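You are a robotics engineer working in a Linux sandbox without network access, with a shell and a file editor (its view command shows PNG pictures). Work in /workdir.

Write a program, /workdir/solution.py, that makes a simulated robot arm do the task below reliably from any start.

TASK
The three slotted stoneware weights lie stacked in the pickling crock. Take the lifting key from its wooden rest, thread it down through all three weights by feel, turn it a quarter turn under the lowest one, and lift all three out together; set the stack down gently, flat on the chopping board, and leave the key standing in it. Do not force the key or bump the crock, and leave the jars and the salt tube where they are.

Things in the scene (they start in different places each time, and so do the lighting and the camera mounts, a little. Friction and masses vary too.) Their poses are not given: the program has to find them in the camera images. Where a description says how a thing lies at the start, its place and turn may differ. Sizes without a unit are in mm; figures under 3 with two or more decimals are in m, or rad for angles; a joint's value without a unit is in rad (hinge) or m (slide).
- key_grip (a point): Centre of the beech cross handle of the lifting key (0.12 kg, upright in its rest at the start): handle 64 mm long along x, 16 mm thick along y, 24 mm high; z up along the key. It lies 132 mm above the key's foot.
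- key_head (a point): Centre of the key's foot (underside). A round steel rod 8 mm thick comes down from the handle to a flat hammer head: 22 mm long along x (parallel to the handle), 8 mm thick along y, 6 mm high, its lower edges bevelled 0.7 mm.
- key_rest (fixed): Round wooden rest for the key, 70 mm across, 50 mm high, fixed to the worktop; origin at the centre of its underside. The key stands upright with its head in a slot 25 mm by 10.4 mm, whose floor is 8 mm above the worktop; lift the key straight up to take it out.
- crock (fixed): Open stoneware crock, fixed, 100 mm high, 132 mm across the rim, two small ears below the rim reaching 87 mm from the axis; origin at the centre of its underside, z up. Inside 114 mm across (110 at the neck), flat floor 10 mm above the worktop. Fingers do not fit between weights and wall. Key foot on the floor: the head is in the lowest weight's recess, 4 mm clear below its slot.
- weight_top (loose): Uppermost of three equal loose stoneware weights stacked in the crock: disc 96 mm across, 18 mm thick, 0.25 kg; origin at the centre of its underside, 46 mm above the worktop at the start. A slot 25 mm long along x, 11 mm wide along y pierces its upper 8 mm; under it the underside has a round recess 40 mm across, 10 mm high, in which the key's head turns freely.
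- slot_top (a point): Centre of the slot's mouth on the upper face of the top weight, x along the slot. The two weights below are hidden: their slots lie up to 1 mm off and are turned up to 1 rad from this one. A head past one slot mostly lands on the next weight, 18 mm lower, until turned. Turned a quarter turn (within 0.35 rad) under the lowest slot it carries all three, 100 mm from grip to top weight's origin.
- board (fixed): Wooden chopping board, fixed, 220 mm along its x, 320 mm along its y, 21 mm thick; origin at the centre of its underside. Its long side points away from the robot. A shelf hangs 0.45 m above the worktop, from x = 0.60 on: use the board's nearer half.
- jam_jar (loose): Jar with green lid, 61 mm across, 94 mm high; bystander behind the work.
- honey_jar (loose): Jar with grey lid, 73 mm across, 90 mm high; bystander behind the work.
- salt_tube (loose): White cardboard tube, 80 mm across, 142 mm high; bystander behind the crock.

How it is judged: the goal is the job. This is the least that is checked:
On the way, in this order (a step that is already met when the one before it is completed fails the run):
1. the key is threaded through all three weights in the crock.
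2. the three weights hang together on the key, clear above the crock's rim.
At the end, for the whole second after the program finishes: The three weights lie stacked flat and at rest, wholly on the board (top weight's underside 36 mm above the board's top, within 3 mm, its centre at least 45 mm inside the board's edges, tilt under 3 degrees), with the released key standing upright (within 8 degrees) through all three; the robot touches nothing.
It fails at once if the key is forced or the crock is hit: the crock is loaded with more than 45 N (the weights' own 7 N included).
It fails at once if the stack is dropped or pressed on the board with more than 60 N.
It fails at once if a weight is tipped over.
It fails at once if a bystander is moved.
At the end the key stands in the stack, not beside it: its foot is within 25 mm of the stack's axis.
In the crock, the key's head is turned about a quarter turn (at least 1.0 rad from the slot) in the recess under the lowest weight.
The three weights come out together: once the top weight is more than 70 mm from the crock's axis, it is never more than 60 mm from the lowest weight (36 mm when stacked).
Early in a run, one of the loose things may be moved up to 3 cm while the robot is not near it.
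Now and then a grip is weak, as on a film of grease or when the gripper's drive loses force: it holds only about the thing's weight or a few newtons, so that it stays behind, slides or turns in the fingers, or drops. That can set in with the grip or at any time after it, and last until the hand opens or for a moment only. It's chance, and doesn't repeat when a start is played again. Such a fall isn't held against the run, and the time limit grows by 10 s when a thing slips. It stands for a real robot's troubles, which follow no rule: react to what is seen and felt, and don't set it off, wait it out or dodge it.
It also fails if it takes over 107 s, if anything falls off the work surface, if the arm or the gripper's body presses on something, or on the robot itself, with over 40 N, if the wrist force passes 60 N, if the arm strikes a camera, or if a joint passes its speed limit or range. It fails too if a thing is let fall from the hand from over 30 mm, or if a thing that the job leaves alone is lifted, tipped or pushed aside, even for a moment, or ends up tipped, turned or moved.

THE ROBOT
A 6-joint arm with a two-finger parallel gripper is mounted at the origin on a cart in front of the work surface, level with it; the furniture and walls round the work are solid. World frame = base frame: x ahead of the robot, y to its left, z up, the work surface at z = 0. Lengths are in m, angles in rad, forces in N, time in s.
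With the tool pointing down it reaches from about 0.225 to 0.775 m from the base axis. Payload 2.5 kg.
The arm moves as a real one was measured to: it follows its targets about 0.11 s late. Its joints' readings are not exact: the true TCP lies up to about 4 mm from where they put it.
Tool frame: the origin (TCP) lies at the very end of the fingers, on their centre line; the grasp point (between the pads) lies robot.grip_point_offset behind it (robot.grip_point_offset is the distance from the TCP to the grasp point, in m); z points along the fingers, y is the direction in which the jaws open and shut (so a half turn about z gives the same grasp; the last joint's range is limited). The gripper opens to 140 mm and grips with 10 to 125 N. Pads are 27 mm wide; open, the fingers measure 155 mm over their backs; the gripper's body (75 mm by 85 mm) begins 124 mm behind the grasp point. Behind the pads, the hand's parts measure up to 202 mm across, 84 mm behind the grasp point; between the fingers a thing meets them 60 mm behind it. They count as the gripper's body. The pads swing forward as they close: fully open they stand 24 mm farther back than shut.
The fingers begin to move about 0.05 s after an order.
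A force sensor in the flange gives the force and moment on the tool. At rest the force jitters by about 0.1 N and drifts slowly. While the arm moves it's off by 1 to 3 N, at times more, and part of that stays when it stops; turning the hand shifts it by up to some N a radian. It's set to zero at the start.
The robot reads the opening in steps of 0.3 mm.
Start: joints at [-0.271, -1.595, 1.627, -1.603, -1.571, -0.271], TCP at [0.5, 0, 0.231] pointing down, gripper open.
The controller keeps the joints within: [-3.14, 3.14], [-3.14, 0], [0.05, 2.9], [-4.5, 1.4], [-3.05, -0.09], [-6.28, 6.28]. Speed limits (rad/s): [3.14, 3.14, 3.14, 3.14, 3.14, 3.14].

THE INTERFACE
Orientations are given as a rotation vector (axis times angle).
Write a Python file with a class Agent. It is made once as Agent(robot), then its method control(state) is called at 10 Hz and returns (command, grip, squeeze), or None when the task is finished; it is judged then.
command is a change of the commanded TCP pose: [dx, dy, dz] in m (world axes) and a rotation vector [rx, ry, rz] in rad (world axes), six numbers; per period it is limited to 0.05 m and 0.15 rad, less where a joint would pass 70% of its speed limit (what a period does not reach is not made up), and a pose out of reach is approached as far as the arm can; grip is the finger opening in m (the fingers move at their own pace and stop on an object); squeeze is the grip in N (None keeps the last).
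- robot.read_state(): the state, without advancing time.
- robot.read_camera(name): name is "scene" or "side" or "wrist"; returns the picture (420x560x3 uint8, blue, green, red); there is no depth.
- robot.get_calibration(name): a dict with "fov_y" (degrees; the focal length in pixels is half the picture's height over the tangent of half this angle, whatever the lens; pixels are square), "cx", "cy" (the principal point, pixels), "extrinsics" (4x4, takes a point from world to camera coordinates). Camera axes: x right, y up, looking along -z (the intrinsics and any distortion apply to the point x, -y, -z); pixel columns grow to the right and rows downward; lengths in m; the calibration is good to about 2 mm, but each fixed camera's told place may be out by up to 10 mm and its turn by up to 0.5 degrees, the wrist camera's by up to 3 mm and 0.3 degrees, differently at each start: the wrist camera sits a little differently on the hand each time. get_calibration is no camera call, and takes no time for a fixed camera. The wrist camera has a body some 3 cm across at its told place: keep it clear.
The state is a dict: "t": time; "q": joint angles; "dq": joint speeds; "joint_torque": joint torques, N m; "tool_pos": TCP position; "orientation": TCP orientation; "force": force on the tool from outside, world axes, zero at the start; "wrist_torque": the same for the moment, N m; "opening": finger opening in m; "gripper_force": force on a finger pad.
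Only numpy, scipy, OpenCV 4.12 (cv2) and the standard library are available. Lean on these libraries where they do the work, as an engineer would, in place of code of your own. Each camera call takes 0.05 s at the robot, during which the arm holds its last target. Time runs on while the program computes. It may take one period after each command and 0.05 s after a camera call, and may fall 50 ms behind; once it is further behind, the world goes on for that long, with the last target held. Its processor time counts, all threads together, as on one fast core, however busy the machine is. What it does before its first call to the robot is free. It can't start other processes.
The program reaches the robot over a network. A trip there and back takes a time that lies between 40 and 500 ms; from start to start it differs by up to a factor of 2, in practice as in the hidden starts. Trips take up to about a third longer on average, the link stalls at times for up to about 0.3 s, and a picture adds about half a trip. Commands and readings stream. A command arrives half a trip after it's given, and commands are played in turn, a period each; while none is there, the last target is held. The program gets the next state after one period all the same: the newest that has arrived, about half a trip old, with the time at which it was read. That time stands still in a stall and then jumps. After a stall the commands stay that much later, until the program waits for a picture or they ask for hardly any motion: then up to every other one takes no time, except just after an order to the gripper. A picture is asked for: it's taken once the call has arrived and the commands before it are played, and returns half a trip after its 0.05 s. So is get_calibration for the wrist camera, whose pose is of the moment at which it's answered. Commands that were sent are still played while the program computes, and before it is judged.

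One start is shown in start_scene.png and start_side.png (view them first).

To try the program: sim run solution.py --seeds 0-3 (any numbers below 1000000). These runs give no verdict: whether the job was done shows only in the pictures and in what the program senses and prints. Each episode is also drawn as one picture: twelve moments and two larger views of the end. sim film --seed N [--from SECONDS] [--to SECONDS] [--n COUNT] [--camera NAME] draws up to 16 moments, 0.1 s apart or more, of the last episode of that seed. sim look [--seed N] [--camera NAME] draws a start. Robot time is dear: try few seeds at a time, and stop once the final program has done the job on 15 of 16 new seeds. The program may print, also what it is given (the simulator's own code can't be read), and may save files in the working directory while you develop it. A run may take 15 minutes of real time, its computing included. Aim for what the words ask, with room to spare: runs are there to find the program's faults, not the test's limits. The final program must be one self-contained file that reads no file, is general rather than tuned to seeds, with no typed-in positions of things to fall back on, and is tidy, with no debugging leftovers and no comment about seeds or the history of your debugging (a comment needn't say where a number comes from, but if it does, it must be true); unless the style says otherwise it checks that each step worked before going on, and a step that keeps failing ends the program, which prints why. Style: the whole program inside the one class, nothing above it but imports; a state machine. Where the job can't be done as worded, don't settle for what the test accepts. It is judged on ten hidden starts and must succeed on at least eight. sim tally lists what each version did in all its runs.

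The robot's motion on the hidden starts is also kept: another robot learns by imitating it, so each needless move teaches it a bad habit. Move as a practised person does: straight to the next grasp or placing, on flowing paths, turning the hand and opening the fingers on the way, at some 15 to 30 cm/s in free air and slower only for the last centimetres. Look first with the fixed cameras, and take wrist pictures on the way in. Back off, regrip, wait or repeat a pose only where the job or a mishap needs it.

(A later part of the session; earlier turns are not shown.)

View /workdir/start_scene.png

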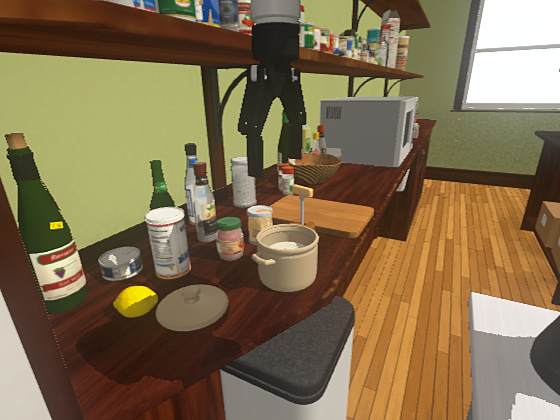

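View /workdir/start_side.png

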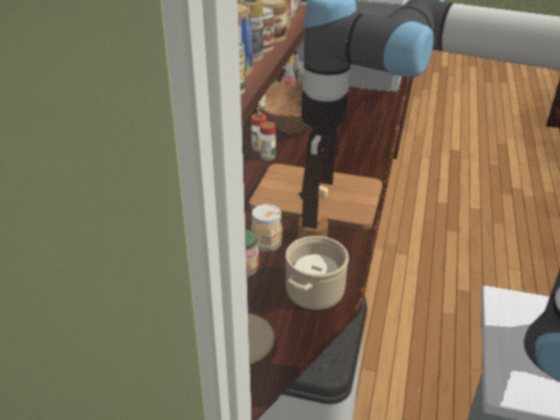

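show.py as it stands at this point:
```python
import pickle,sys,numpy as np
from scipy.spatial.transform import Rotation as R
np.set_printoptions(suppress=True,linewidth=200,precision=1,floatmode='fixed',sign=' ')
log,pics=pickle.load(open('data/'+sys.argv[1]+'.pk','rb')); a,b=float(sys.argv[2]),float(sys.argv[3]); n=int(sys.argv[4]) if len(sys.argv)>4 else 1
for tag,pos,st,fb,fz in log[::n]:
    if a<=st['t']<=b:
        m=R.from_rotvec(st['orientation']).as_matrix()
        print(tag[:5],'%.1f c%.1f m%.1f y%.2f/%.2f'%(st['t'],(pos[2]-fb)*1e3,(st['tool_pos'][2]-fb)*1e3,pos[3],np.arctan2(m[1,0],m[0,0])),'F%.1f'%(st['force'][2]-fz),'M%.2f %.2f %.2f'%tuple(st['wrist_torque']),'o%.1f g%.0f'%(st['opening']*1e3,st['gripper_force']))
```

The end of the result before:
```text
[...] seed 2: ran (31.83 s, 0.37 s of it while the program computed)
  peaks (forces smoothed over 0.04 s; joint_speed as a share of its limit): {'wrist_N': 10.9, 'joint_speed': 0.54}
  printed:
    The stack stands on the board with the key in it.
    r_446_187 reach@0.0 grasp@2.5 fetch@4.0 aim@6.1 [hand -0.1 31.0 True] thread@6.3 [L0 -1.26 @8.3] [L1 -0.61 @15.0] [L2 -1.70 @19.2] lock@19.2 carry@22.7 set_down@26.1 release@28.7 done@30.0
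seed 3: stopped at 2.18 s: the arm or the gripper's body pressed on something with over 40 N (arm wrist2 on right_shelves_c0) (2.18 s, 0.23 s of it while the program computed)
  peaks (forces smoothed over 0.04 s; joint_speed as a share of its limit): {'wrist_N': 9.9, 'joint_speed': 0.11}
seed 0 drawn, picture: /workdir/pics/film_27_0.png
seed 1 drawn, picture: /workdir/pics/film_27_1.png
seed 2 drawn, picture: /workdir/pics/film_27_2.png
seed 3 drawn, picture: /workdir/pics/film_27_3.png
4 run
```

View /workdir/pics/film_27_1.png

View /workdir/pics/film_27_3.png

```bash
cd /workdir; python3 show.py r_545_149 3.2 10; echo; python3 show.py r_532_240 7 33
```

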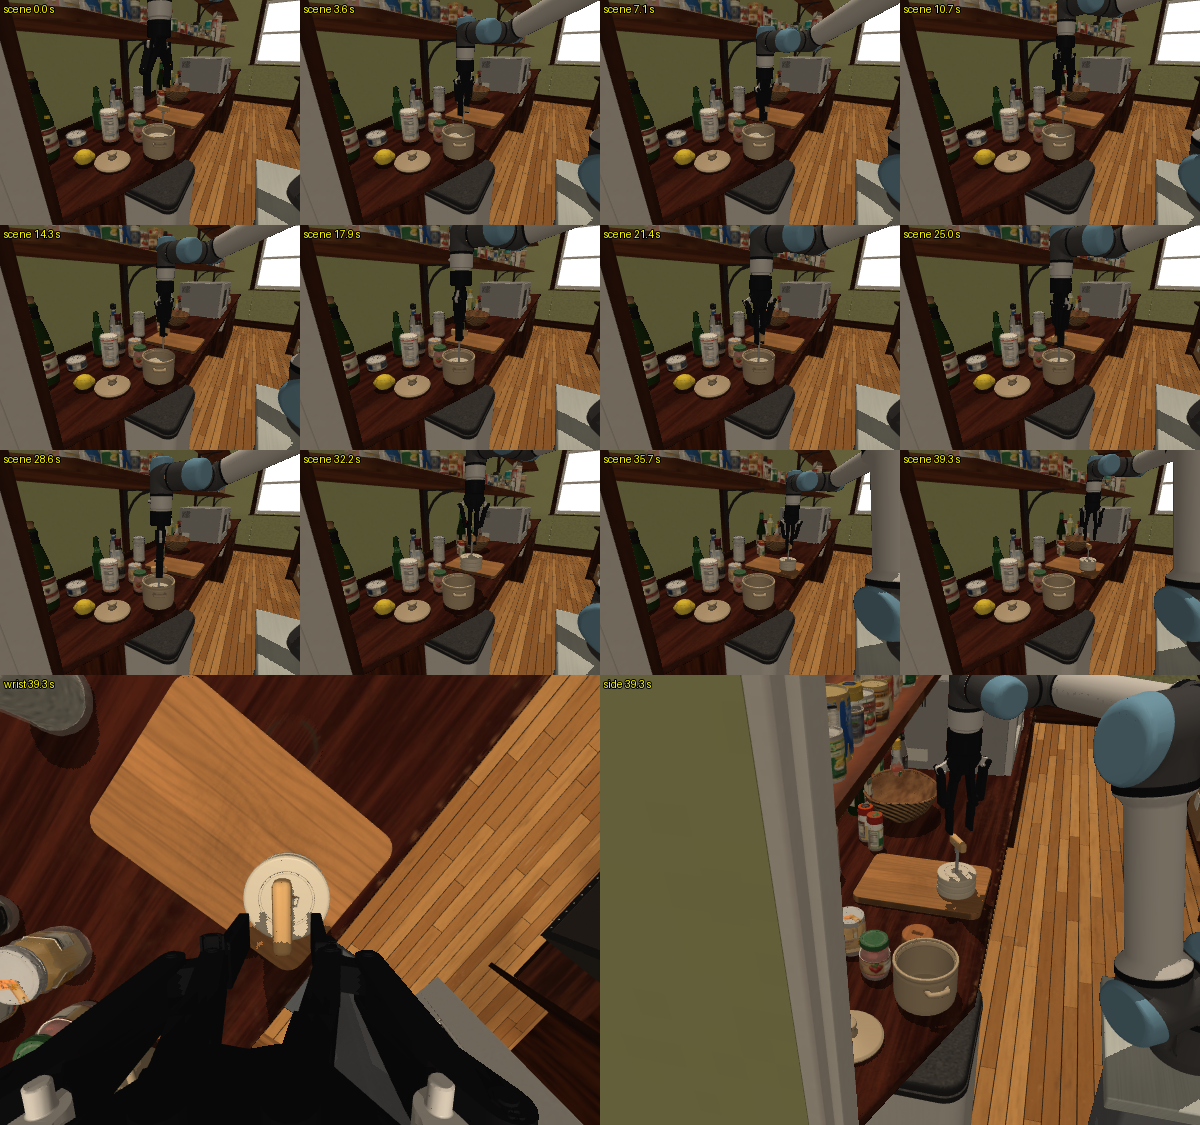

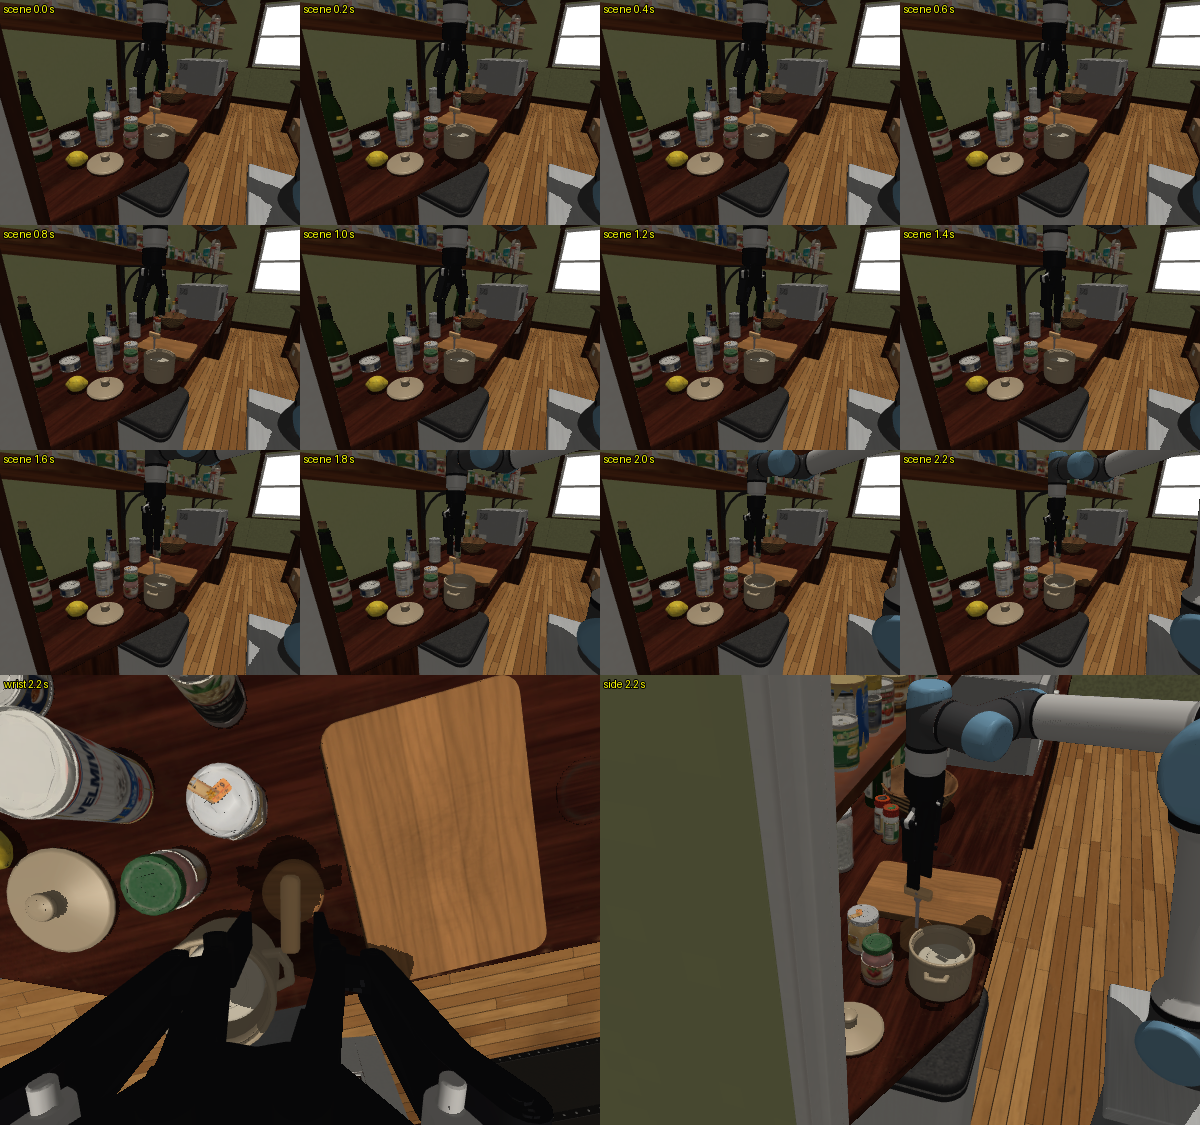

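```text
grasp 3.3 c8.0 m30.3 y-0.13/-0.12 F-0.5 M-0.00 -0.00 -0.01 o45.1 g0
grasp 3.4 c8.0 m19.0 y-0.13/-0.13 F-0.7 M0.00 -0.00 0.00 o45.1 g0
grasp 3.5 c8.0 m10.8 y-0.13/-0.13 F-1.4 M0.00 0.00 0.00 o45.1 g0
grasp 3.6 c8.0 m8.4 y-0.13/-0.13 F-0.9 M0.01 0.00 0.01 o45.1 g0
grasp 3.7 c8.0 m8.0 y-0.13/-0.13 F-0.4 M0.02 -0.00 0.02 o37.0 g0
fetch 3.8 c10.1 m8.1 y-0.13/-0.13 F2.2 M0.01 -0.15 0.01 o14.6 g49
fetch 3.9 c21.3 m8.2 y-0.13/-0.13 F1.2 M0.03 -0.03 0.02 o14.6 g49
fetch 4.0 c42.2 m8.3 y-0.13/-0.13 F-2.0 M0.01 0.01 0.00 o14.6 g49
regri 4.1 c42.2 m11.1 y-0.13/-0.13 F-3.0 M-0.02 0.02 0.02 o15.9 g5
regri 4.2 c42.2 m21.7 y-0.13/-0.13 F-2.3 M-0.00 0.02 -0.00 o15.9 g4
regri 4.3 c42.2 m37.5 y-0.13/-0.13 F2.3 M0.05 -0.01 0.00 o15.9 g3
regri 4.4 c42.2 m41.8 y-0.13/-0.13 F-0.7 M0.03 0.01 0.01 o15.6 g5
regri 4.5 c73.0 m73.1 y-0.13/-0.13 F-1.4 M0.01 0.00 -0.01 o15.6 g5
regri 4.9 c71.9 m73.1 y-0.13/-0.13 F-1.2 M0.00 -0.01 -0.00 o15.6 g5
regri 5.0 c69.3 m73.1 y-0.13/-0.13 F-0.5 M0.01 -0.01 -0.00 o15.6 g5
regri 5.1 c65.2 m72.8 y-0.13/-0.13 F-0.4 M0.01 -0.02 0.01 o15.6 g5
regri 5.2 c59.4 m71.8 y-0.13/-0.13 F0.7 M0.01 -0.01 0.00 o15.6 g5
regri 5.3 c52.5 m69.4 y-0.13/-0.13 F1.1 M0.02 -0.00 0.01 o15.6 g5
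regri 5.4 c44.7 m65.3 y-0.13/-0.13 F1.4 M0.05 -0.02 0.01 o15.6 g6
regri 5.5 c36.8 m59.8 y-0.13/-0.13 F1.2 M0.07 -0.01 -0.01 o15.6 g7
regri 5.6 c29.1 m53.1 y-0.13/-0.13 F0.6 M0.09 -0.01 -0.02 o15.9 g5
regri 5.7 c22.4 m45.5 y-0.13/-0.13 F0.6 M0.08 -0.03 0.00 o15.9 g5
regri 5.8 c17.0 m38.3 y-0.13/-0.13 F0.5 M0.08 -0.02 0.00 o15.9 g5
regri 5.9 c13.1 m30.0 y-0.13/-0.13 F0.5 M0.09 -0.01 0.01 o15.9 g5
regri 6.0 c10.9 m23.3 y-0.13/-0.13 F1.0 M0.08 -0.02 0.00 o15.9 g5
regri 6.1 c10.1 m18.2 y-0.13/-0.13 F0.6 M0.06 -0.01 0.01 o15.9 g5
regri 6.2 c10.0 m13.8 y-0.13/-0.13 F0.7 M0.05 -0.00 -0.00 o15.9 g5
regri 6.3 c10.0 m11.4 y-0.13/-0.13 F0.1 M0.03 -0.01 0.00 o15.9 g5
regri 6.4 c9.6 m10.3 y-0.13/-0.13 F0.8 M0.04 -0.01 0.00 o15.9 g5
regri 6.5 c9.4 m10.1 y-0.13/-0.13 F0.6 M0.04 0.00 -0.01 o15.9 g5
regri 6.6 c9.3 m10.0 y-0.13/-0.13 F0.6 M0.05 -0.00 0.00 o15.9 g5
regri 6.7 c9.0 m9.7 y-0.13/-0.13 F0.8 M0.04 -0.00 -0.00 o15.9 g5
regri 6.8 c8.8 m9.5 y-0.13/-0.13 F0.3 M0.04 -0.01 0.01 o15.9 g5
regri 6.9 c8.6 m9.3 y-0.13/-0.13 F0.7 M0.03 -0.00 0.01 o15.9 g5
regri 7.0 c8.5 m9.2 y-0.13/-0.13 F0.7 M0.04 -0.01 0.01 o15.9 g5
regri 7.1 c8.2 m8.9 y-0.13/-0.13 F1.2 M0.05 -0.01 0.00 o15.9 g5
regri 7.2 c8.0 m8.7 y-0.13/-0.13 F1.0 M0.04 -0.00 0.00 o15.9 g5
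regri 7.3 c7.8 m8.5 y-0.13/-0.13 F0.5 M0.04 -0.01 0.00 o15.9 g5
regri 7.4 c7.6 m8.3 y-0.13/-0.13 F0.9 M0.03 -0.02 -0.01 o15.9 g5
regri 7.5 c7.4 m8.1 y-0.13/-0.13 F1.2 M0.03 -0.02 -0.01 o15.9 g5
regri 7.6 c7.2 m7.9 y-0.13/-0.13 F1.0 M0.03 -0.01 -0.01 o15.9 g5
regri 7.7 c7.0 m7.7 y-0.13/-0.13 F0.7 M0.03 -0.01 0.00 o15.9 g5
regri 7.8 c6.8 m7.5 y-0.13/-0.13 F1.2 M0.02 -0.00 -0.00 o15.9 g5
regri 7.9 c6.6 m7.3 y-0.13/-0.13 F1.1 M0.04 -0.00 -0.01 o15.9 g5
regri 8.0 c6.4 m7.1 y-0.13/-0.13 F1.5 M0.02 -0.02 -0.01 o15.9 g5
regri 8.1 c6.2 m6.9 y-0.13/-0.13 F1.5 M0.03 -0.02 0.00 o15.9 g5
regri 8.2 c6.0 m6.7 y-0.13/-0.13 F1.2 M0.02 -0.02 -0.00 o15.9 g5
regri 8.3 c5.8 m6.5 y-0.13/-0.13 F1.6 M0.02 -0.02 -0.01 o15.9 g5
regri 8.4 c5.6 m6.3 y-0.13/-0.13 F1.5 M0.02 -0.01 -0.00 o15.9 g5
regri 8.5 c5.3 m6.0 y-0.13/-0.13 F1.5 M0.03 -0.02 -0.00 o15.9 g5
regri 8.6 c5.1 m5.8 y-0.13/-0.13 F1.2 M0.03 -0.02 -0.00 o15.9 g5
regri 8.7 c4.9 m5.6 y-0.13/-0.13 F1.4 M0.02 -0.01 -0.01 o15.9 g5
regri 8.8 c4.7 m5.4 y-0.13/-0.13 F1.0 M0.01 -0.02 -0.01 o15.9 g5
regri 8.9 c4.5 m5.2 y-0.13/-0.13 F1.7 M0.02 -0.02 -0.01 o15.9 g5
regri 9.0 c4.5 m5.0 y-0.13/-0.13 F1.5 M0.02 -0.00 -0.00 o15.9 g5
regri 9.1 c4.5 m4.8 y-0.13/-0.13 F1.2 M0.02 -0.01 -0.01 o15.9 g5
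regri 9.2 c4.5 m4.6 y-0.13/-0.13 F0.8 M-0.01 -0.02 -0.02 o22.0 g0
regri 9.3 c4.5 m4.5 y-0.13/-0.13 F1.1 M-0.00 -0.02 -0.01 o28.1 g0
searc 9.4 c6.1 m4.5 y-0.13/-0.13 F0.7 M-0.01 -0.01 0.00 o28.1 g0
searc 9.8 c15.2 m4.5 y-0.13/-0.13 F0.9 M-0.00 0.00 0.00 o28.1 g0
searc 9.9 c33.6 m4.8 y-0.13/-0.13 F0.6 M-0.00 -0.01 -0.00 o38.0 g0

aim 7.0 c78.0 m88.2 y-0.21/-0.21 F-1.1 M0.02 -0.01 -0.02 o14.6 g49
aim 7.1 c78.0 m81.1 y-0.21/-0.21 F-0.8 M0.03 -0.02 0.00 o14.6 g49
threa 7.2 c77.1 m78.4 y-0.21/-0.21 F0.0 M0.02 -0.03 -0.00 o14.6 g49
threa 7.8 c73.3 m77.9 y-0.21/-0.21 F0.8 M0.01 -0.04 -0.02 o14.6 g49
threa 7.9 c68.5 m77.9 y-0.21/-0.21 F0.6 M-0.01 -0.05 -0.01 o14.6 g49
threa 8.1 c65.0 m77.6 y-0.21/-0.21 F0.4 M0.01 -0.05 -0.01 o14.6 g49
threa 8.2 c63.5 m75.8 y-0.21/-0.21 F1.1 M0.01 -0.04 -0.01 o14.6 g49
threa 8.2 c63.2 m72.3 y-0.21/-0.21 F1.6 M-0.01 -0.01 -0.00 o14.6 g49
threa 8.3 c63.2 m67.7 y-0.21/-0.21 F1.7 M-0.02 -0.03 -0.01 o14.6 g49
threa 8.4 c63.2 m64.8 y-0.21/-0.21 F1.3 M0.00 -0.02 0.00 o14.6 g49
threa 8.5 c62.8 m63.5 y-0.21/-0.21 F0.9 M-0.01 -0.03 -0.00 o14.6 g49
threa 8.7 c62.4 m63.1 y-0.21/-0.21 F0.7 M0.00 -0.03 -0.01 o14.6 g49
threa 8.8 c62.4 m63.1 y-0.21/-0.21 F0.7 M-0.01 -0.02 -0.01 o14.6 g49
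threa 8.8 c62.3 m63.0 y-0.21/-0.21 F0.8 M0.00 -0.02 -0.01 o14.6 g49
threa 8.9 c62.0 m62.7 y-0.21/-0.21 F1.0 M0.01 -0.02 -0.02 o14.6 g49
threa 9.0 c61.7 m62.4 y-0.21/-0.21 F1.2 M-0.01 -0.01 -0.01 o14.6 g49
threa 9.2 c61.6 m62.3 y-0.21/-0.21 F0.9 M-0.01 -0.02 -0.00 o14.6 g49
threa 9.2 c61.4 m62.1 y-0.21/-0.21 F1.3 M-0.00 -0.01 -0.01 o14.6 g49
threa 9.3 c61.1 m61.8 y-0.21/-0.21 F1.1 M-0.00 -0.02 -0.01 o14.6 g49
threa 9.4 c60.9 m61.6 y-0.21/-0.21 F0.9 M-0.00 -0.01 -0.00 o14.6 g49
threa 9.6 c60.7 m61.4 y-0.21/-0.21 F1.0 M0.00 -0.02 -0.01 o14.6 g49
threa 9.7 c60.6 m61.3 y-0.21/-0.21 F1.2 M-0.01 -0.01 -0.01 o14.6 g49
threa 9.7 c59.9 m61.1 y-0.21/-0.21 F1.0 M-0.02 -0.02 -0.02 o14.6 g49
threa 9.8 c57.0 m60.8 y-0.21/-0.21 F1.4 M-0.02 -0.02 -0.02 o14.6 g49
threa 9.9 c52.3 m60.6 y-0.21/-0.21 F1.5 M-0.02 -0.02 -0.00 o14.6 g49
threa 10.0 c47.8 m60.4 y-0.21/-0.21 F0.9 M-0.03 -0.01 -0.01 o14.6 g49
threa 10.1 c45.5 m59.4 y-0.21/-0.21 F1.4 M-0.01 -0.03 -0.01 o14.6 g49
threa 10.2 c45.2 m56.2 y-0.21/-0.21 F1.3 M-0.01 -0.02 -0.00 o14.6 g49
threa 10.3 c45.2 m51.9 y-0.21/-0.21 F0.8 M-0.01 -0.02 -0.01 o14.6 g49
threa 10.4 c45.2 m47.9 y-0.21/-0.21 F0.2 M0.01 -0.03 0.00 o14.6 g49
threa 10.5 c45.2 m46.1 y-0.26/-0.21 F9.8 M0.17 0.33 -0.00 o14.6 g50
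threa 10.6 c45.2 m45.9 y-0.31/-0.21 F12.5 M0.30 0.71 -0.00 o14.6 g50
threa 10.8 c45.2 m45.9 y-0.36/-0.21 F12.5 M0.31 0.77 -0.00 o14.6 g50
threa 10.8 c45.2 m45.9 y-0.41/-0.22 F12.4 M0.15 0.77 0.01 o14.6 g50
threa 10.9 c45.2 m45.9 y-0.46/-0.26 F11.1 M-0.04 0.51 0.01 o14.6 g50
threa 11.1 c45.2 m46.0 y-0.51/-0.31 F11.9 M-0.13 0.27 0.00 o14.6 g50
threa 11.2 c45.2 m46.0 y-0.56/-0.36 F11.5 M-0.16 0.19 0.00 o14.6 g50
threa 11.2 c45.2 m46.1 y-0.61/-0.41 F11.8 M-0.16 0.15 0.01 o14.6 g50
threa 11.3 c45.2 m46.1 y-0.66/-0.46 F12.5 M-0.14 0.12 0.01 o14.6 g50
threa 11.4 c45.2 m46.1 y-0.71/-0.51 F11.8 M-0.14 0.08 -0.00 o14.6 g51
threa 11.5 c45.2 m46.1 y-0.76/-0.55 F13.4 M-0.13 0.06 -0.01 o14.6 g51
threa 11.7 c45.2 m46.2 y-0.81/-0.61 F14.0 M-0.15 0.04 -0.01 o14.6 g51
threa 11.8 c45.2 m46.2 y-0.86/-0.66 F13.4 M-0.16 0.02 -0.01 o14.6 g51
threa 11.8 c45.2 m46.2 y-0.91/-0.71 F13.4 M-0.15 -0.00 -0.02 o14.6 g51
threa 11.9 c45.2 m46.2 y-0.96/-0.76 F13.3 M-0.13 -0.02 -0.02 o14.6 g51
threa 12.1 c45.2 m46.2 y-1.01/-0.81 F12.6 M-0.13 0.00 -0.02 o14.6 g51
threa 12.2 c45.2 m46.2 y-1.06/-0.86 F13.3 M-0.14 -0.04 -0.01 o14.6 g51
threa 12.2 c45.2 m46.2 y-1.11/-0.91 F13.7 M-0.12 -0.02 -0.02 o14.6 g51
threa 12.3 c45.2 m46.2 y-1.16/-0.96 F13.8 M-0.12 -0.04 -0.01 o14.6 g51
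threa 12.4 c45.2 m46.2 y-1.21/-1.01 F13.9 M-0.14 -0.04 -0.03 o14.6 g51
threa 12.6 c45.2 m46.2 y-1.26/-1.06 F14.2 M-0.13 -0.08 -0.02 o14.6 g51
threa 12.6 c45.2 m46.2 y-1.31/-1.11 F13.9 M-0.13 -0.06 -0.02 o14.6 g51
threa 12.8 c45.2 m46.2 y-1.36/-1.16 F14.4 M-0.14 -0.06 -0.02 o14.6 g51
threa 12.8 c45.2 m46.2 y-1.26/-1.21 F13.9 M-0.15 -0.08 -0.03 o14.6 g51
threa 12.9 c45.2 m46.2 y-1.16/-1.26 F13.7 M-0.19 -0.08 -0.03 o14.6 g51
threa 13.0 c45.2 m46.2 y-1.06/-1.31 F14.1 M-0.18 -0.09 -0.02 o14.6 g51
threa 13.2 c45.2 m46.2 y-0.96/-1.32 F13.4 M-0.14 -0.15 -0.08 o14.6 g51
threa 13.2 c45.2 m46.2 y-0.86/-1.25 F12.9 M-0.11 -0.21 -0.08 o14.6 g51
threa 13.3 c45.2 m46.2 y-0.76/-1.16 F13.6 M-0.07 -0.21 -0.05 o14.6 g51
threa 13.4 c45.2 m46.2 y-0.66/-1.05 F14.3 M-0.02 -0.21 -0.05 o14.6 g51
threa 13.6 c45.2 m46.2 y-0.56/-0.95 F13.0 M-0.01 -0.22 -0.05 o14.6 g51
threa 13.6 c45.2 m46.2 y-0.46/-0.87 F12.4 M-0.03 -0.21 -0.05 o14.6 g51
threa 13.8 c45.2 m46.2 y-0.36/-0.75 F13.2 M0.06 -0.22 -0.05 o14.6 g51
threa 13.8 c45.2 m46.2 y-0.31/-0.65 F13.8 M0.10 -0.19 -0.04 o14.6 g51
threa 13.9 c45.2 m46.2 y-0.26/-0.55 F13.2 M0.13 -0.14 -0.03 o14.6 g51
threa 14.0 c45.2 m46.1 y-0.21/-0.46 F12.4 M0.18 -0.17 -0.03 o14.6 g50
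threa 14.1 c45.2 m46.1 y-0.16/-0.38 F11.7 M0.19 -0.15 -0.02 o14.6 g50
threa 14.2 c45.2 m46.0 y-0.11/-0.31 F11.7 M0.21 -0.16 -0.03 o14.6 g50
threa 14.3 c45.2 m46.0 y-0.06/-0.26 F11.0 M0.23 -0.17 -0.02 o14.6 g50
threa 14.4 c45.2 m46.0 y-0.01/-0.21 F10.4 M0.30 -0.19 -0.01 o14.6 g50
threa 14.5 c45.2 m45.9 y0.04/-0.16 F10.8 M0.43 -0.23 -0.02 o14.6 g50
threa 14.6 c45.2 m45.9 y0.09/-0.11 F9.2 M0.56 -0.29 -0.02 o14.6 g50
threa 14.8 c45.2 m45.9 y0.14/-0.06 F9.2 M0.60 -0.29 -0.00 o14.6 g50
threa 14.8 c45.1 m45.8 y0.19/-0.01 F8.3 M0.58 -0.28 -0.00 o14.6 g50
threa 14.9 c45.0 m45.7 y0.24/0.04 F7.3 M0.51 -0.26 -0.00 o14.6 g50
threa 15.1 c44.9 m45.6 y0.29/0.09 F6.4 M0.34 -0.17 0.00 o14.6 g50
threa 15.1 c44.5 m45.2 y0.23/0.14 F0.9 M-0.17 -0.01 0.03 o14.6 g49
threa 15.2 c44.3 m45.0 y0.22/0.19 F0.9 M-0.00 0.03 0.01 o14.6 g49
threa 15.3 c44.2 m44.9 y0.22/0.24 F0.0 M-0.00 0.05 0.01 o14.6 g49
threa 15.4 c44.0 m44.7 y0.22/0.26 F0.7 M-0.00 0.07 0.02 o14.6 g49
threa 15.5 c43.8 m44.5 y0.22/0.24 F0.5 M-0.01 0.06 0.02 o14.6 g49
threa 15.7 c43.5 m44.2 y0.22/0.22 F0.3 M0.01 0.03 0.00 o14.6 g49
threa 15.8 c43.4 m44.1 y0.22/0.22 F0.3 M0.00 0.02 -0.00 o14.6 g49
threa 15.8 c43.2 m43.9 y0.22/0.22 F0.6 M0.01 0.03 0.02 o14.6 g49
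threa 15.9 c43.0 m43.7 y0.22/0.22 F0.4 M0.02 0.03 0.02 o14.6 g49
threa 16.0 c42.8 m43.5 y0.22/0.22 F0.6 M0.03 0.03 0.01 o14.6 g49
threa 16.1 c42.6 m43.3 y0.22/0.22 F0.4 M0.02 0.05 0.01 o14.6 g49
threa 16.2 c42.0 m43.1 y0.22/0.22 F0.6 M0.01 0.03 0.01 o14.6 g49
threa 16.4 c39.1 m42.9 y0.22/0.22 F0.9 M0.02 0.05 0.01 o14.6 g49
threa 16.4 c34.3 m42.7 y0.22/0.22 F0.6 M0.02 0.05 0.02 o14.6 g49
threa 16.5 c29.9 m42.4 y0.22/0.22 F0.7 M0.02 0.04 0.01 o14.6 g49
threa 16.6 c27.5 m41.8 y0.22/0.22 F1.1 M0.02 0.05 0.01 o14.6 g49
threa 16.8 c27.2 m39.5 y0.22/0.22 F1.0 M0.02 0.05 0.01 o14.6 g49
threa 16.9 c27.2 m35.4 y0.22/0.22 F1.3 M0.02 0.05 0.01 o14.6 g49
threa 16.9 c27.2 m31.1 y0.22/0.22 F0.1 M-0.04 0.05 0.01 o14.6 g49
threa 17.0 c27.2 m28.4 y0.17/0.22 F10.3 M0.07 0.28 0.00 o14.6 g50
threa 17.1 c27.2 m28.2 y0.12/0.22 F17.3 M0.49 1.36 0.01 o14.6 g51
threa 17.2 c27.2 m28.2 y0.07/0.22 F17.6 M0.52 1.48 0.01 o14.6 g51
threa 17.3 c27.2 m28.2 y0.02/0.22 F16.5 M0.33 1.16 0.03 o14.6 g51
threa 17.4 c27.2 m28.2 y-0.03/0.18 F14.1 M0.09 0.48 0.04 o14.6 g51
threa 17.5 c27.2 m28.2 y-0.08/0.14 F13.2 M0.01 0.20 0.03 o14.6 g51
threa 17.6 c27.2 m28.2 y-0.13/0.08 F12.5 M-0.02 0.08 0.03 o14.6 g51
threa 17.8 c27.2 m28.2 y-0.18/0.03 F13.5 M0.01 0.05 0.04 o14.6 g51
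threa 17.9 c27.2 m28.2 y-0.23/-0.02 F12.8 M0.01 -0.01 0.02 o14.6 g51
threa 17.9 c27.2 m28.2 y-0.28/-0.06 F14.1 M0.01 -0.03 0.01 o14.6 g51
threa 18.0 c27.2 m28.2 y-0.33/-0.11 F14.1 M0.01 -0.07 0.01 o14.6 g51
threa 18.1 c27.2 m28.2 y-0.38/-0.17 F12.9 M0.03 -0.06 0.01 o14.6 g51
threa 18.2 c27.2 m28.2 y-0.43/-0.21 F12.3 M0.03 -0.05 0.02 o14.6 g51
threa 18.4 c27.2 m28.2 y-0.48/-0.27 F12.9 M0.02 -0.10 0.01 o14.6 g51
threa 18.4 c27.2 m28.2 y-0.53/-0.32 F13.2 M0.04 -0.13 0.00 o14.6 g51
threa 18.6 c27.2 m28.1 y-0.58/-0.37 F13.3 M0.06 -0.14 -0.00 o14.6 g51
threa 18.6 c27.2 m28.1 y-0.63/-0.42 F11.5 M0.08 -0.14 0.00 o14.6 g50
threa 18.7 c27.2 m28.1 y-0.68/-0.46 F12.3 M0.06 -0.16 0.01 o14.6 g50
threa 18.8 c27.2 m28.1 y-0.73/-0.51 F11.2 M0.07 -0.20 -0.00 o14.6 g50
threa 18.9 c27.2 m28.0 y-0.78/-0.56 F11.3 M0.07 -0.24 -0.02 o14.6 g50
threa 19.0 c27.2 m28.0 y-0.83/-0.61 F10.8 M0.11 -0.28 -0.02 o14.6 g50
threa 19.1 c27.2 m28.0 y-0.88/-0.67 F10.4 M0.18 -0.31 -0.02 o14.6 g50
threa 19.2 c27.2 m27.9 y-0.93/-0.71 F10.3 M0.29 -0.38 -0.02 o14.6 g50
threa 19.4 c27.2 m27.9 y-0.98/-0.77 F8.3 M0.20 -0.40 -0.01 o14.6 g50
threa 19.4 c27.2 m27.9 y-1.03/-0.82 F9.0 M0.17 -0.47 -0.03 o14.6 g50
threa 19.6 c27.1 m27.8 y-1.08/-0.87 F7.7 M0.13 -0.52 -0.01 o14.6 g50
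threa 19.6 c27.0 m27.7 y-1.13/-0.92 F7.3 M0.03 -0.50 -0.02 o14.6 g50
threa 19.8 c26.9 m27.6 y-1.07/-0.97 F1.9 M-0.27 -0.24 -0.04 o14.6 g49
threa 19.8 c26.5 m27.2 y-1.05/-1.01 F0.2 M-0.43 -0.17 -0.04 o14.6 g49
threa 19.9 c26.4 m27.1 y-1.05/-1.07 F1.3 M-0.46 -0.14 -0.05 o14.6 g49
threa 20.1 c26.3 m27.0 y-1.05/-1.11 F0.8 M-0.45 -0.18 -0.05 o14.6 g49
threa 20.1 c26.2 m26.9 y-1.05/-1.09 F1.3 M-0.41 -0.23 -0.04 o14.6 g49
threa 20.2 c25.8 m26.5 y-1.05/-1.06 F0.6 M-0.43 -0.22 -0.04 o14.6 g49
threa 20.4 c25.6 m26.3 y-1.05/-1.05 F0.8 M-0.43 -0.21 -0.04 o14.6 g49
threa 20.4 c25.5 m26.2 y-1.05/-1.05 F0.8 M-0.44 -0.21 -0.05 o14.6 g49
threa 20.6 c25.4 m26.1 y-1.05/-1.05 F0.6 M-0.45 -0.20 -0.05 o14.6 g49
threa 20.6 c25.2 m25.9 y-1.05/-1.05 F0.5 M-0.43 -0.21 -0.05 o14.6 g49
threa 20.7 c25.0 m25.7 y-1.05/-1.05 F0.5 M-0.43 -0.21 -0.04 o14.6 g49
threa 20.9 c24.8 m25.5 y-1.05/-1.05 F1.1 M-0.43 -0.21 -0.04 o14.6 g49
threa 20.9 c24.7 m25.4 y-1.05/-1.05 F0.9 M-0.44 -0.20 -0.04 o14.6 g49
threa 21.0 c24.5 m25.2 y-1.05/-1.05 F0.9 M-0.43 -0.21 -0.04 o14.6 g49
lock 21.1 c23.9 m25.0 y-1.05/-1.05 F0.8 M-0.43 -0.20 -0.05 o14.6 g49
lock 21.2 c20.7 m24.8 y-1.05/-1.05 F1.1 M-0.42 -0.20 -0.04 o14.6 g49
lock 21.4 c15.9 m24.7 y-1.05/-1.05 F1.1 M-0.41 -0.20 -0.03 o14.6 g49
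lock 21.4 c11.8 m24.5 y-1.05/-1.05 F1.2 M-0.40 -0.20 -0.03 o14.6 g49
lock 21.6 c10.1 m23.8 y-1.05/-1.05 F1.3 M-0.36 -0.19 -0.04 o14.6 g49
lock 21.6 c10.0 m21.3 y-1.05/-1.05 F1.1 M-0.35 -0.18 -0.05 o14.6 g49
lock 21.8 c10.0 m17.1 y-1.05/-1.05 F0.8 M-0.33 -0.19 -0.04 o14.6 g49
lock 21.9 c10.0 m13.0 y-1.05/-1.05 F1.6 M-0.40 -0.21 -0.04 o14.6 g49
lock 21.9 c10.0 m10.7 y-1.05/-1.05 F1.0 M-0.45 -0.21 -0.04 o14.6 g49
lock 22.1 c10.6 m10.5 y-1.05/-1.05 F9.3 M-0.22 0.52 -0.04 o14.6 g50
lock 22.1 c11.6 m10.5 y-1.05/-1.05 F9.3 M-0.21 0.57 -0.04 o14.6 g50
lock 22.2 c12.0 m10.5 y-1.04/-1.05 F9.0 M-0.21 0.59 -0.05 o14.6 g50
lock 22.3 c12.0 m10.5 y-1.02/-1.05 F8.1 M-0.19 0.51 -0.04 o14.6 g50
lock 22.4 c12.0 m10.6 y-0.98/-1.05 F0.9 M-0.32 -0.19 -0.03 o14.6 g49
lock 22.6 c12.0 m11.2 y-0.93/-1.05 F0.3 M-0.38 -0.19 -0.05 o14.6 g49
lock 22.6 c12.0 m11.7 y-0.85/-1.04 F0.5 M-0.37 -0.18 -0.05 o14.6 g49
lock 22.8 c12.0 m11.9 y-0.76/-1.02 F0.3 M-0.38 -0.25 -0.05 o14.6 g49
lock 22.9 c12.0 m11.9 y-0.65/-0.99 F0.5 M-0.35 -0.24 -0.03 o14.6 g49
lock 22.9 c12.0 m11.9 y-0.53/-0.94 F1.1 M-0.34 -0.24 -0.05 o14.6 g49
lock 23.1 c12.0 m11.9 y-0.40/-0.87 F1.7 M-0.34 -0.22 -0.04 o14.6 g49
lock 23.1 c12.0 m11.9 y-0.27/-0.79 F0.4 M-0.29 -0.20 -0.04 o14.6 g49
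lock 23.2 c12.0 m11.9 y-0.13/-0.69 F1.2 M-0.23 -0.18 -0.02 o14.6 g49
lock 23.4 c12.0 m11.9 y-0.00/-0.56 F0.6 M-0.20 -0.16 -0.03 o14.6 g49
lock 23.4 c12.0 m11.9 y0.12/-0.43 F0.9 M-0.13 -0.11 -0.02 o14.6 g49
lock 23.6 c12.0 m11.9 y0.23/-0.30 F0.7 M-0.08 -0.08 -0.02 o14.6 g49
lock 23.6 c12.0 m11.9 y0.32/-0.18 F0.5 M-0.03 -0.03 -0.01 o14.6 g49
lock 23.8 c12.0 m11.9 y0.40/-0.04 F0.5 M0.01 0.01 0.01 o14.6 g49
lock 23.8 c12.0 m11.9 y0.45/0.04 F0.4 M0.02 0.00 0.00 o14.6 g49
lock 23.9 c12.0 m11.9 y0.49/0.19 F0.8 M0.02 0.05 0.01 o14.6 g49
lock 24.1 c12.0 m11.9 y0.51/0.29 F-0.5 M-0.01 0.05 0.01 o14.6 g49
lock 24.1 c12.0 m11.9 y0.52/0.30 F-0.7 M-0.01 0.05 0.02 o14.6 g49
lock 24.1 c12.0 m11.9 y0.52/0.30 F-0.7 M-0.01 0.05 0.02 o14.6 g49
carry 24.4 c12.6 m11.9 y0.52/0.48 F0.0 M-0.02 0.09 0.03 o14.6 g49
carry 24.4 c14.6 m11.9 y0.52/0.49 F0.2 M-0.01 0.09 0.02 o14.6 g49
carry 24.6 c16.7 m11.9 y0.52/0.51 F-0.3 M0.01 0.11 0.04 o14.6 g49
carry 24.6 c20.8 m11.9 y0.52/0.52 F-0.2 M0.02 0.12 0.02 o14.6 g49
carry 24.8 c29.3 m11.9 y0.52/0.52 F-0.2 M0.01 0.13 0.04 o14.6 g49
carry 24.9 c42.2 m12.3 y0.52/0.52 F-0.5 M0.01 0.12 0.03 o14.6 g49
carry 24.9 c58.1 m13.6 y0.52/0.52 F-0.9 M0.01 0.12 0.04 o14.6 g49
carry 25.1 c75.0 m15.3 y0.52/0.52 F-9.3 M0.06 0.19 0.04 o14.6 g49
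carry 25.1 c90.8 m18.1 y0.52/0.52 F-9.3 M0.04 0.03 0.03 o14.6 g49
carry 25.2 c103.4 m25.2 y0.52/0.52 F-9.4 M-0.01 0.05 0.03 o14.6 g49
carry 25.4 c111.7 m36.2 y0.52/0.52 F-9.5 M0.02 0.07 0.03 o14.6 g49
carry 25.4 c115.4 m50.7 y0.52/0.52 F-9.4 M0.02 0.10 0.03 o14.6 g49
carry 25.5 c116.0 m65.6 y0.52/0.52 F-8.8 M0.00 0.11 0.03 o14.6 g49
carry 25.6 c116.0 m83.1 y0.52/0.52 F-8.0 M0.01 0.14 0.02 o14.6 g49
carry 25.7 c116.0 m95.9 y0.52/0.52 F-6.7 M0.07 0.15 0.03 o14.6 g49
carry 25.8 c116.0 m106.3 y0.52/0.52 F-7.2 M0.11 0.17 0.04 o14.6 g49
carry 25.9 c116.0 m112.4 y0.52/0.52 F-7.4 M0.16 0.15 0.03 o14.6 g49
carry 26.1 c116.0 m114.8 y0.52/0.52 F-7.3 M0.23 0.14 0.04 o14.6 g49
carry 26.1 c116.0 m115.2 y0.52/0.52 F-9.4 M0.20 0.13 0.03 o14.6 g49
carry 26.2 c116.0 m115.2 y0.52/0.52 F-7.8 M0.24 0.13 0.02 o14.6 g49
carry 26.4 c116.0 m115.2 y0.52/0.52 F-8.4 M0.23 0.13 0.02 o14.6 g49
carry 26.4 c116.0 m115.2 y0.52/0.52 F-8.2 M0.22 0.13 0.03 o14.6 g49
carry 26.6 c116.0 m115.2 y0.52/0.52 F-8.9 M0.20 0.14 0.02 o14.6 g49
carry 26.6 c116.0 m115.2 y0.52/0.52 F-7.8 M0.16 0.13 0.03 o14.6 g49
carry 26.7 c116.0 m115.3 y0.52/0.52 F-8.3 M0.11 0.10 0.03 o14.6 g49
carry 26.9 c116.0 m115.2 y0.52/0.52 F-8.8 M0.05 0.13 0.03 o14.6 g49
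carry 26.9 c115.9 m115.3 y0.52/0.52 F-8.9 M0.03 0.07 0.03 o14.6 g49
carry 26.9 c114.0 m115.3 y0.52/0.52 F-8.9 M0.03 0.07 0.03 o14.6 g49
carry 27.1 c108.4 m115.2 y0.52/0.52 F-8.0 M-0.08 0.07 0.02 o14.6 g49
carry 27.2 c98.6 m115.2 y0.52/0.52 F-9.7 M-0.87 0.08 0.03 o14.6 g49
carry 27.3 c85.5 m115.1 y0.52/0.52 F-9.3 M0.38 -0.09 0.03 o14.6 g49
carry 27.4 c70.7 m115.1 y0.52/0.52 F-7.3 M0.04 0.09 0.03 o14.6 g49
carry 27.6 c56.2 m114.2 y0.52/0.52 F-8.6 M-0.11 0.07 0.03 o14.6 g49
carry 27.6 c44.0 m110.9 y0.52/0.52 F-7.2 M-0.07 0.12 0.03 o14.6 g49
carry 27.8 c35.4 m103.9 y0.52/0.52 F-6.6 M-0.15 0.07 0.03 o14.6 g49
carry 27.9 c31.1 m93.0 y0.52/0.52 F-6.8 M-0.07 0.12 0.03 o14.6 g49
carry 27.9 c30.0 m80.8 y0.52/0.52 F-7.6 M-0.09 0.11 0.04 o14.6 g49
carry 28.0 c30.0 m66.2 y0.52/0.52 F-6.7 M-0.07 0.08 0.03 o14.6 g49
set_d 28.1 c29.3 m52.5 y0.52/0.52 F-9.5 M0.04 0.11 0.02 o14.6 g49
set_d 28.2 c28.6 m40.5 y0.52/0.52 F-9.3 M-0.01 0.09 0.03 o14.6 g49
set_d 28.3 c27.9 m33.8 y0.52/0.52 F-8.2 M0.04 0.09 0.03 o14.6 g49
set_d 28.4 c27.2 m30.8 y0.52/0.52 F-7.9 M0.03 0.09 0.02 o14.6 g49
set_d 28.4 c26.5 m30.8 y0.52/0.52 F-7.9 M0.03 0.09 0.02 o14.6 g49
set_d 28.4 c25.8 m30.8 y0.52/0.52 F-7.9 M0.03 0.09 0.02 o14.6 g49
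set_d 28.8 c25.1 m27.7 y0.52/0.52 F-8.2 M0.03 0.08 0.01 o14.6 g49
set_d 28.9 c24.4 m27.6 y0.52/0.52 F-8.0 M0.02 0.08 0.02 o14.6 g49
set_d 28.9 c23.7 m27.1 y0.52/0.52 F-7.4 M0.03 0.08 0.02 o14.6 g49
set_d 29.0 c23.0 m26.5 y0.52/0.52 F-7.7 M0.02 0.09 0.02 o14.6 g49
set_d 29.1 c22.3 m25.6 y0.52/0.52 F-7.9 M0.02 0.08 0.03 o14.6 g49
set_d 29.2 c22.3 m25.1 y0.52/0.52 F-3.7 M0.18 0.24 0.02 o14.6 g49
set_d 29.4 c22.3 m24.9 y0.52/0.52 F0.6 M0.01 0.09 0.03 o14.6 g50
set_d 29.4 c22.3 m24.4 y0.52/0.52 F0.0 M-0.00 0.09 0.04 o14.6 g50
set_d 29.5 c22.3 m23.8 y0.52/0.52 F-0.4 M0.00 0.09 0.04 o14.6 g50
set_d 29.6 c22.3 m23.0 y0.52/0.52 F-0.8 M0.00 0.10 0.03 o14.6 g50
set_d 29.8 c21.7 m22.4 y0.52/0.52 F-0.3 M-0.00 0.09 0.01 o14.6 g50
set_d 29.9 c21.5 m22.2 y0.52/0.52 F-0.4 M0.01 0.08 0.02 o14.6 g50
set_d 29.9 c21.5 m22.2 y0.52/0.52 F-0.3 M0.02 0.09 0.02 o14.6 g50
set_d 30.1 c21.4 m22.1 y0.52/0.52 F-0.2 M0.00 0.09 0.03 o14.6 g50
set_d 30.1 c21.0 m21.7 y0.52/0.52 F0.2 M0.02 0.09 0.02 o14.6 g50
set_d 30.1 c21.0 m21.7 y0.52/0.52 F0.2 M0.02 0.09 0.02 o14.6 g50
set_d 30.4 c20.6 m21.3 y0.52/0.52 F-0.2 M0.02 0.08 0.02 o14.6 g50
set_d 30.4 c20.6 m21.3 y0.52/0.52 F0.1 M0.02 0.09 0.03 o14.6 g50
set_d 30.6 c20.4 m21.1 y0.52/0.52 F-0.0 M0.01 0.09 0.03 o14.6 g50
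set_d 30.6 c20.2 m20.9 y0.52/0.52 F3.5 M0.20 0.24 0.03 o14.6 g50
relea 30.8 c20.7 m20.9 y0.52/0.52 F4.9 M0.27 0.30 0.03 o14.6 g50
relea 30.9 c20.7 m20.9 y0.52/0.52 F5.9 M0.30 0.33 0.03 o14.6 g50
relea 30.9 c20.7 m20.8 y0.52/0.52 F7.4 M0.36 0.40 0.03 o14.6 g50
relea 31.1 c21.8 m20.6 y0.52/0.52 F1.0 M0.02 0.10 0.02 o26.8 g0
relea 31.1 c27.9 m20.7 y0.52/0.52 F1.8 M0.01 0.09 0.03 o44.7 g0
relea 31.2 c39.5 m20.7 y0.52/0.52 F1.1 M0.01 0.08 0.03 o45.1 g0
relea 31.3 c54.1 m20.9 y0.52/0.52 F1.5 M0.01 0.09 0.03 o45.1 g0
relea 31.4 c68.0 m22.7 y0.52/0.52 F1.0 M0.01 0.09 0.03 o45.1 g0
relea 31.6 c77.5 m29.6 y0.52/0.52 F0.7 M-0.00 0.11 0.02 o45.1 g0
relea 31.6 c81.3 m39.9 y0.52/0.52 F0.9 M0.00 0.12 0.03 o45.1 g0
relea 31.7 c81.5 m53.8 y0.52/0.52 F1.6 M-0.00 0.11 0.03 o45.1 g0
relea 31.8 c81.5 m64.0 y0.52/0.52 F1.9 M0.01 0.10 0.03 o45.1 g0
relea 31.8 c81.5 m64.0 y0.52/0.52 F1.9 M0.01 0.10 0.03 o45.1 g0
done 32.0 c81.5 m80.6 y0.52/0.52 F1.6 M0.02 0.10 0.03 o45.1 g0
```

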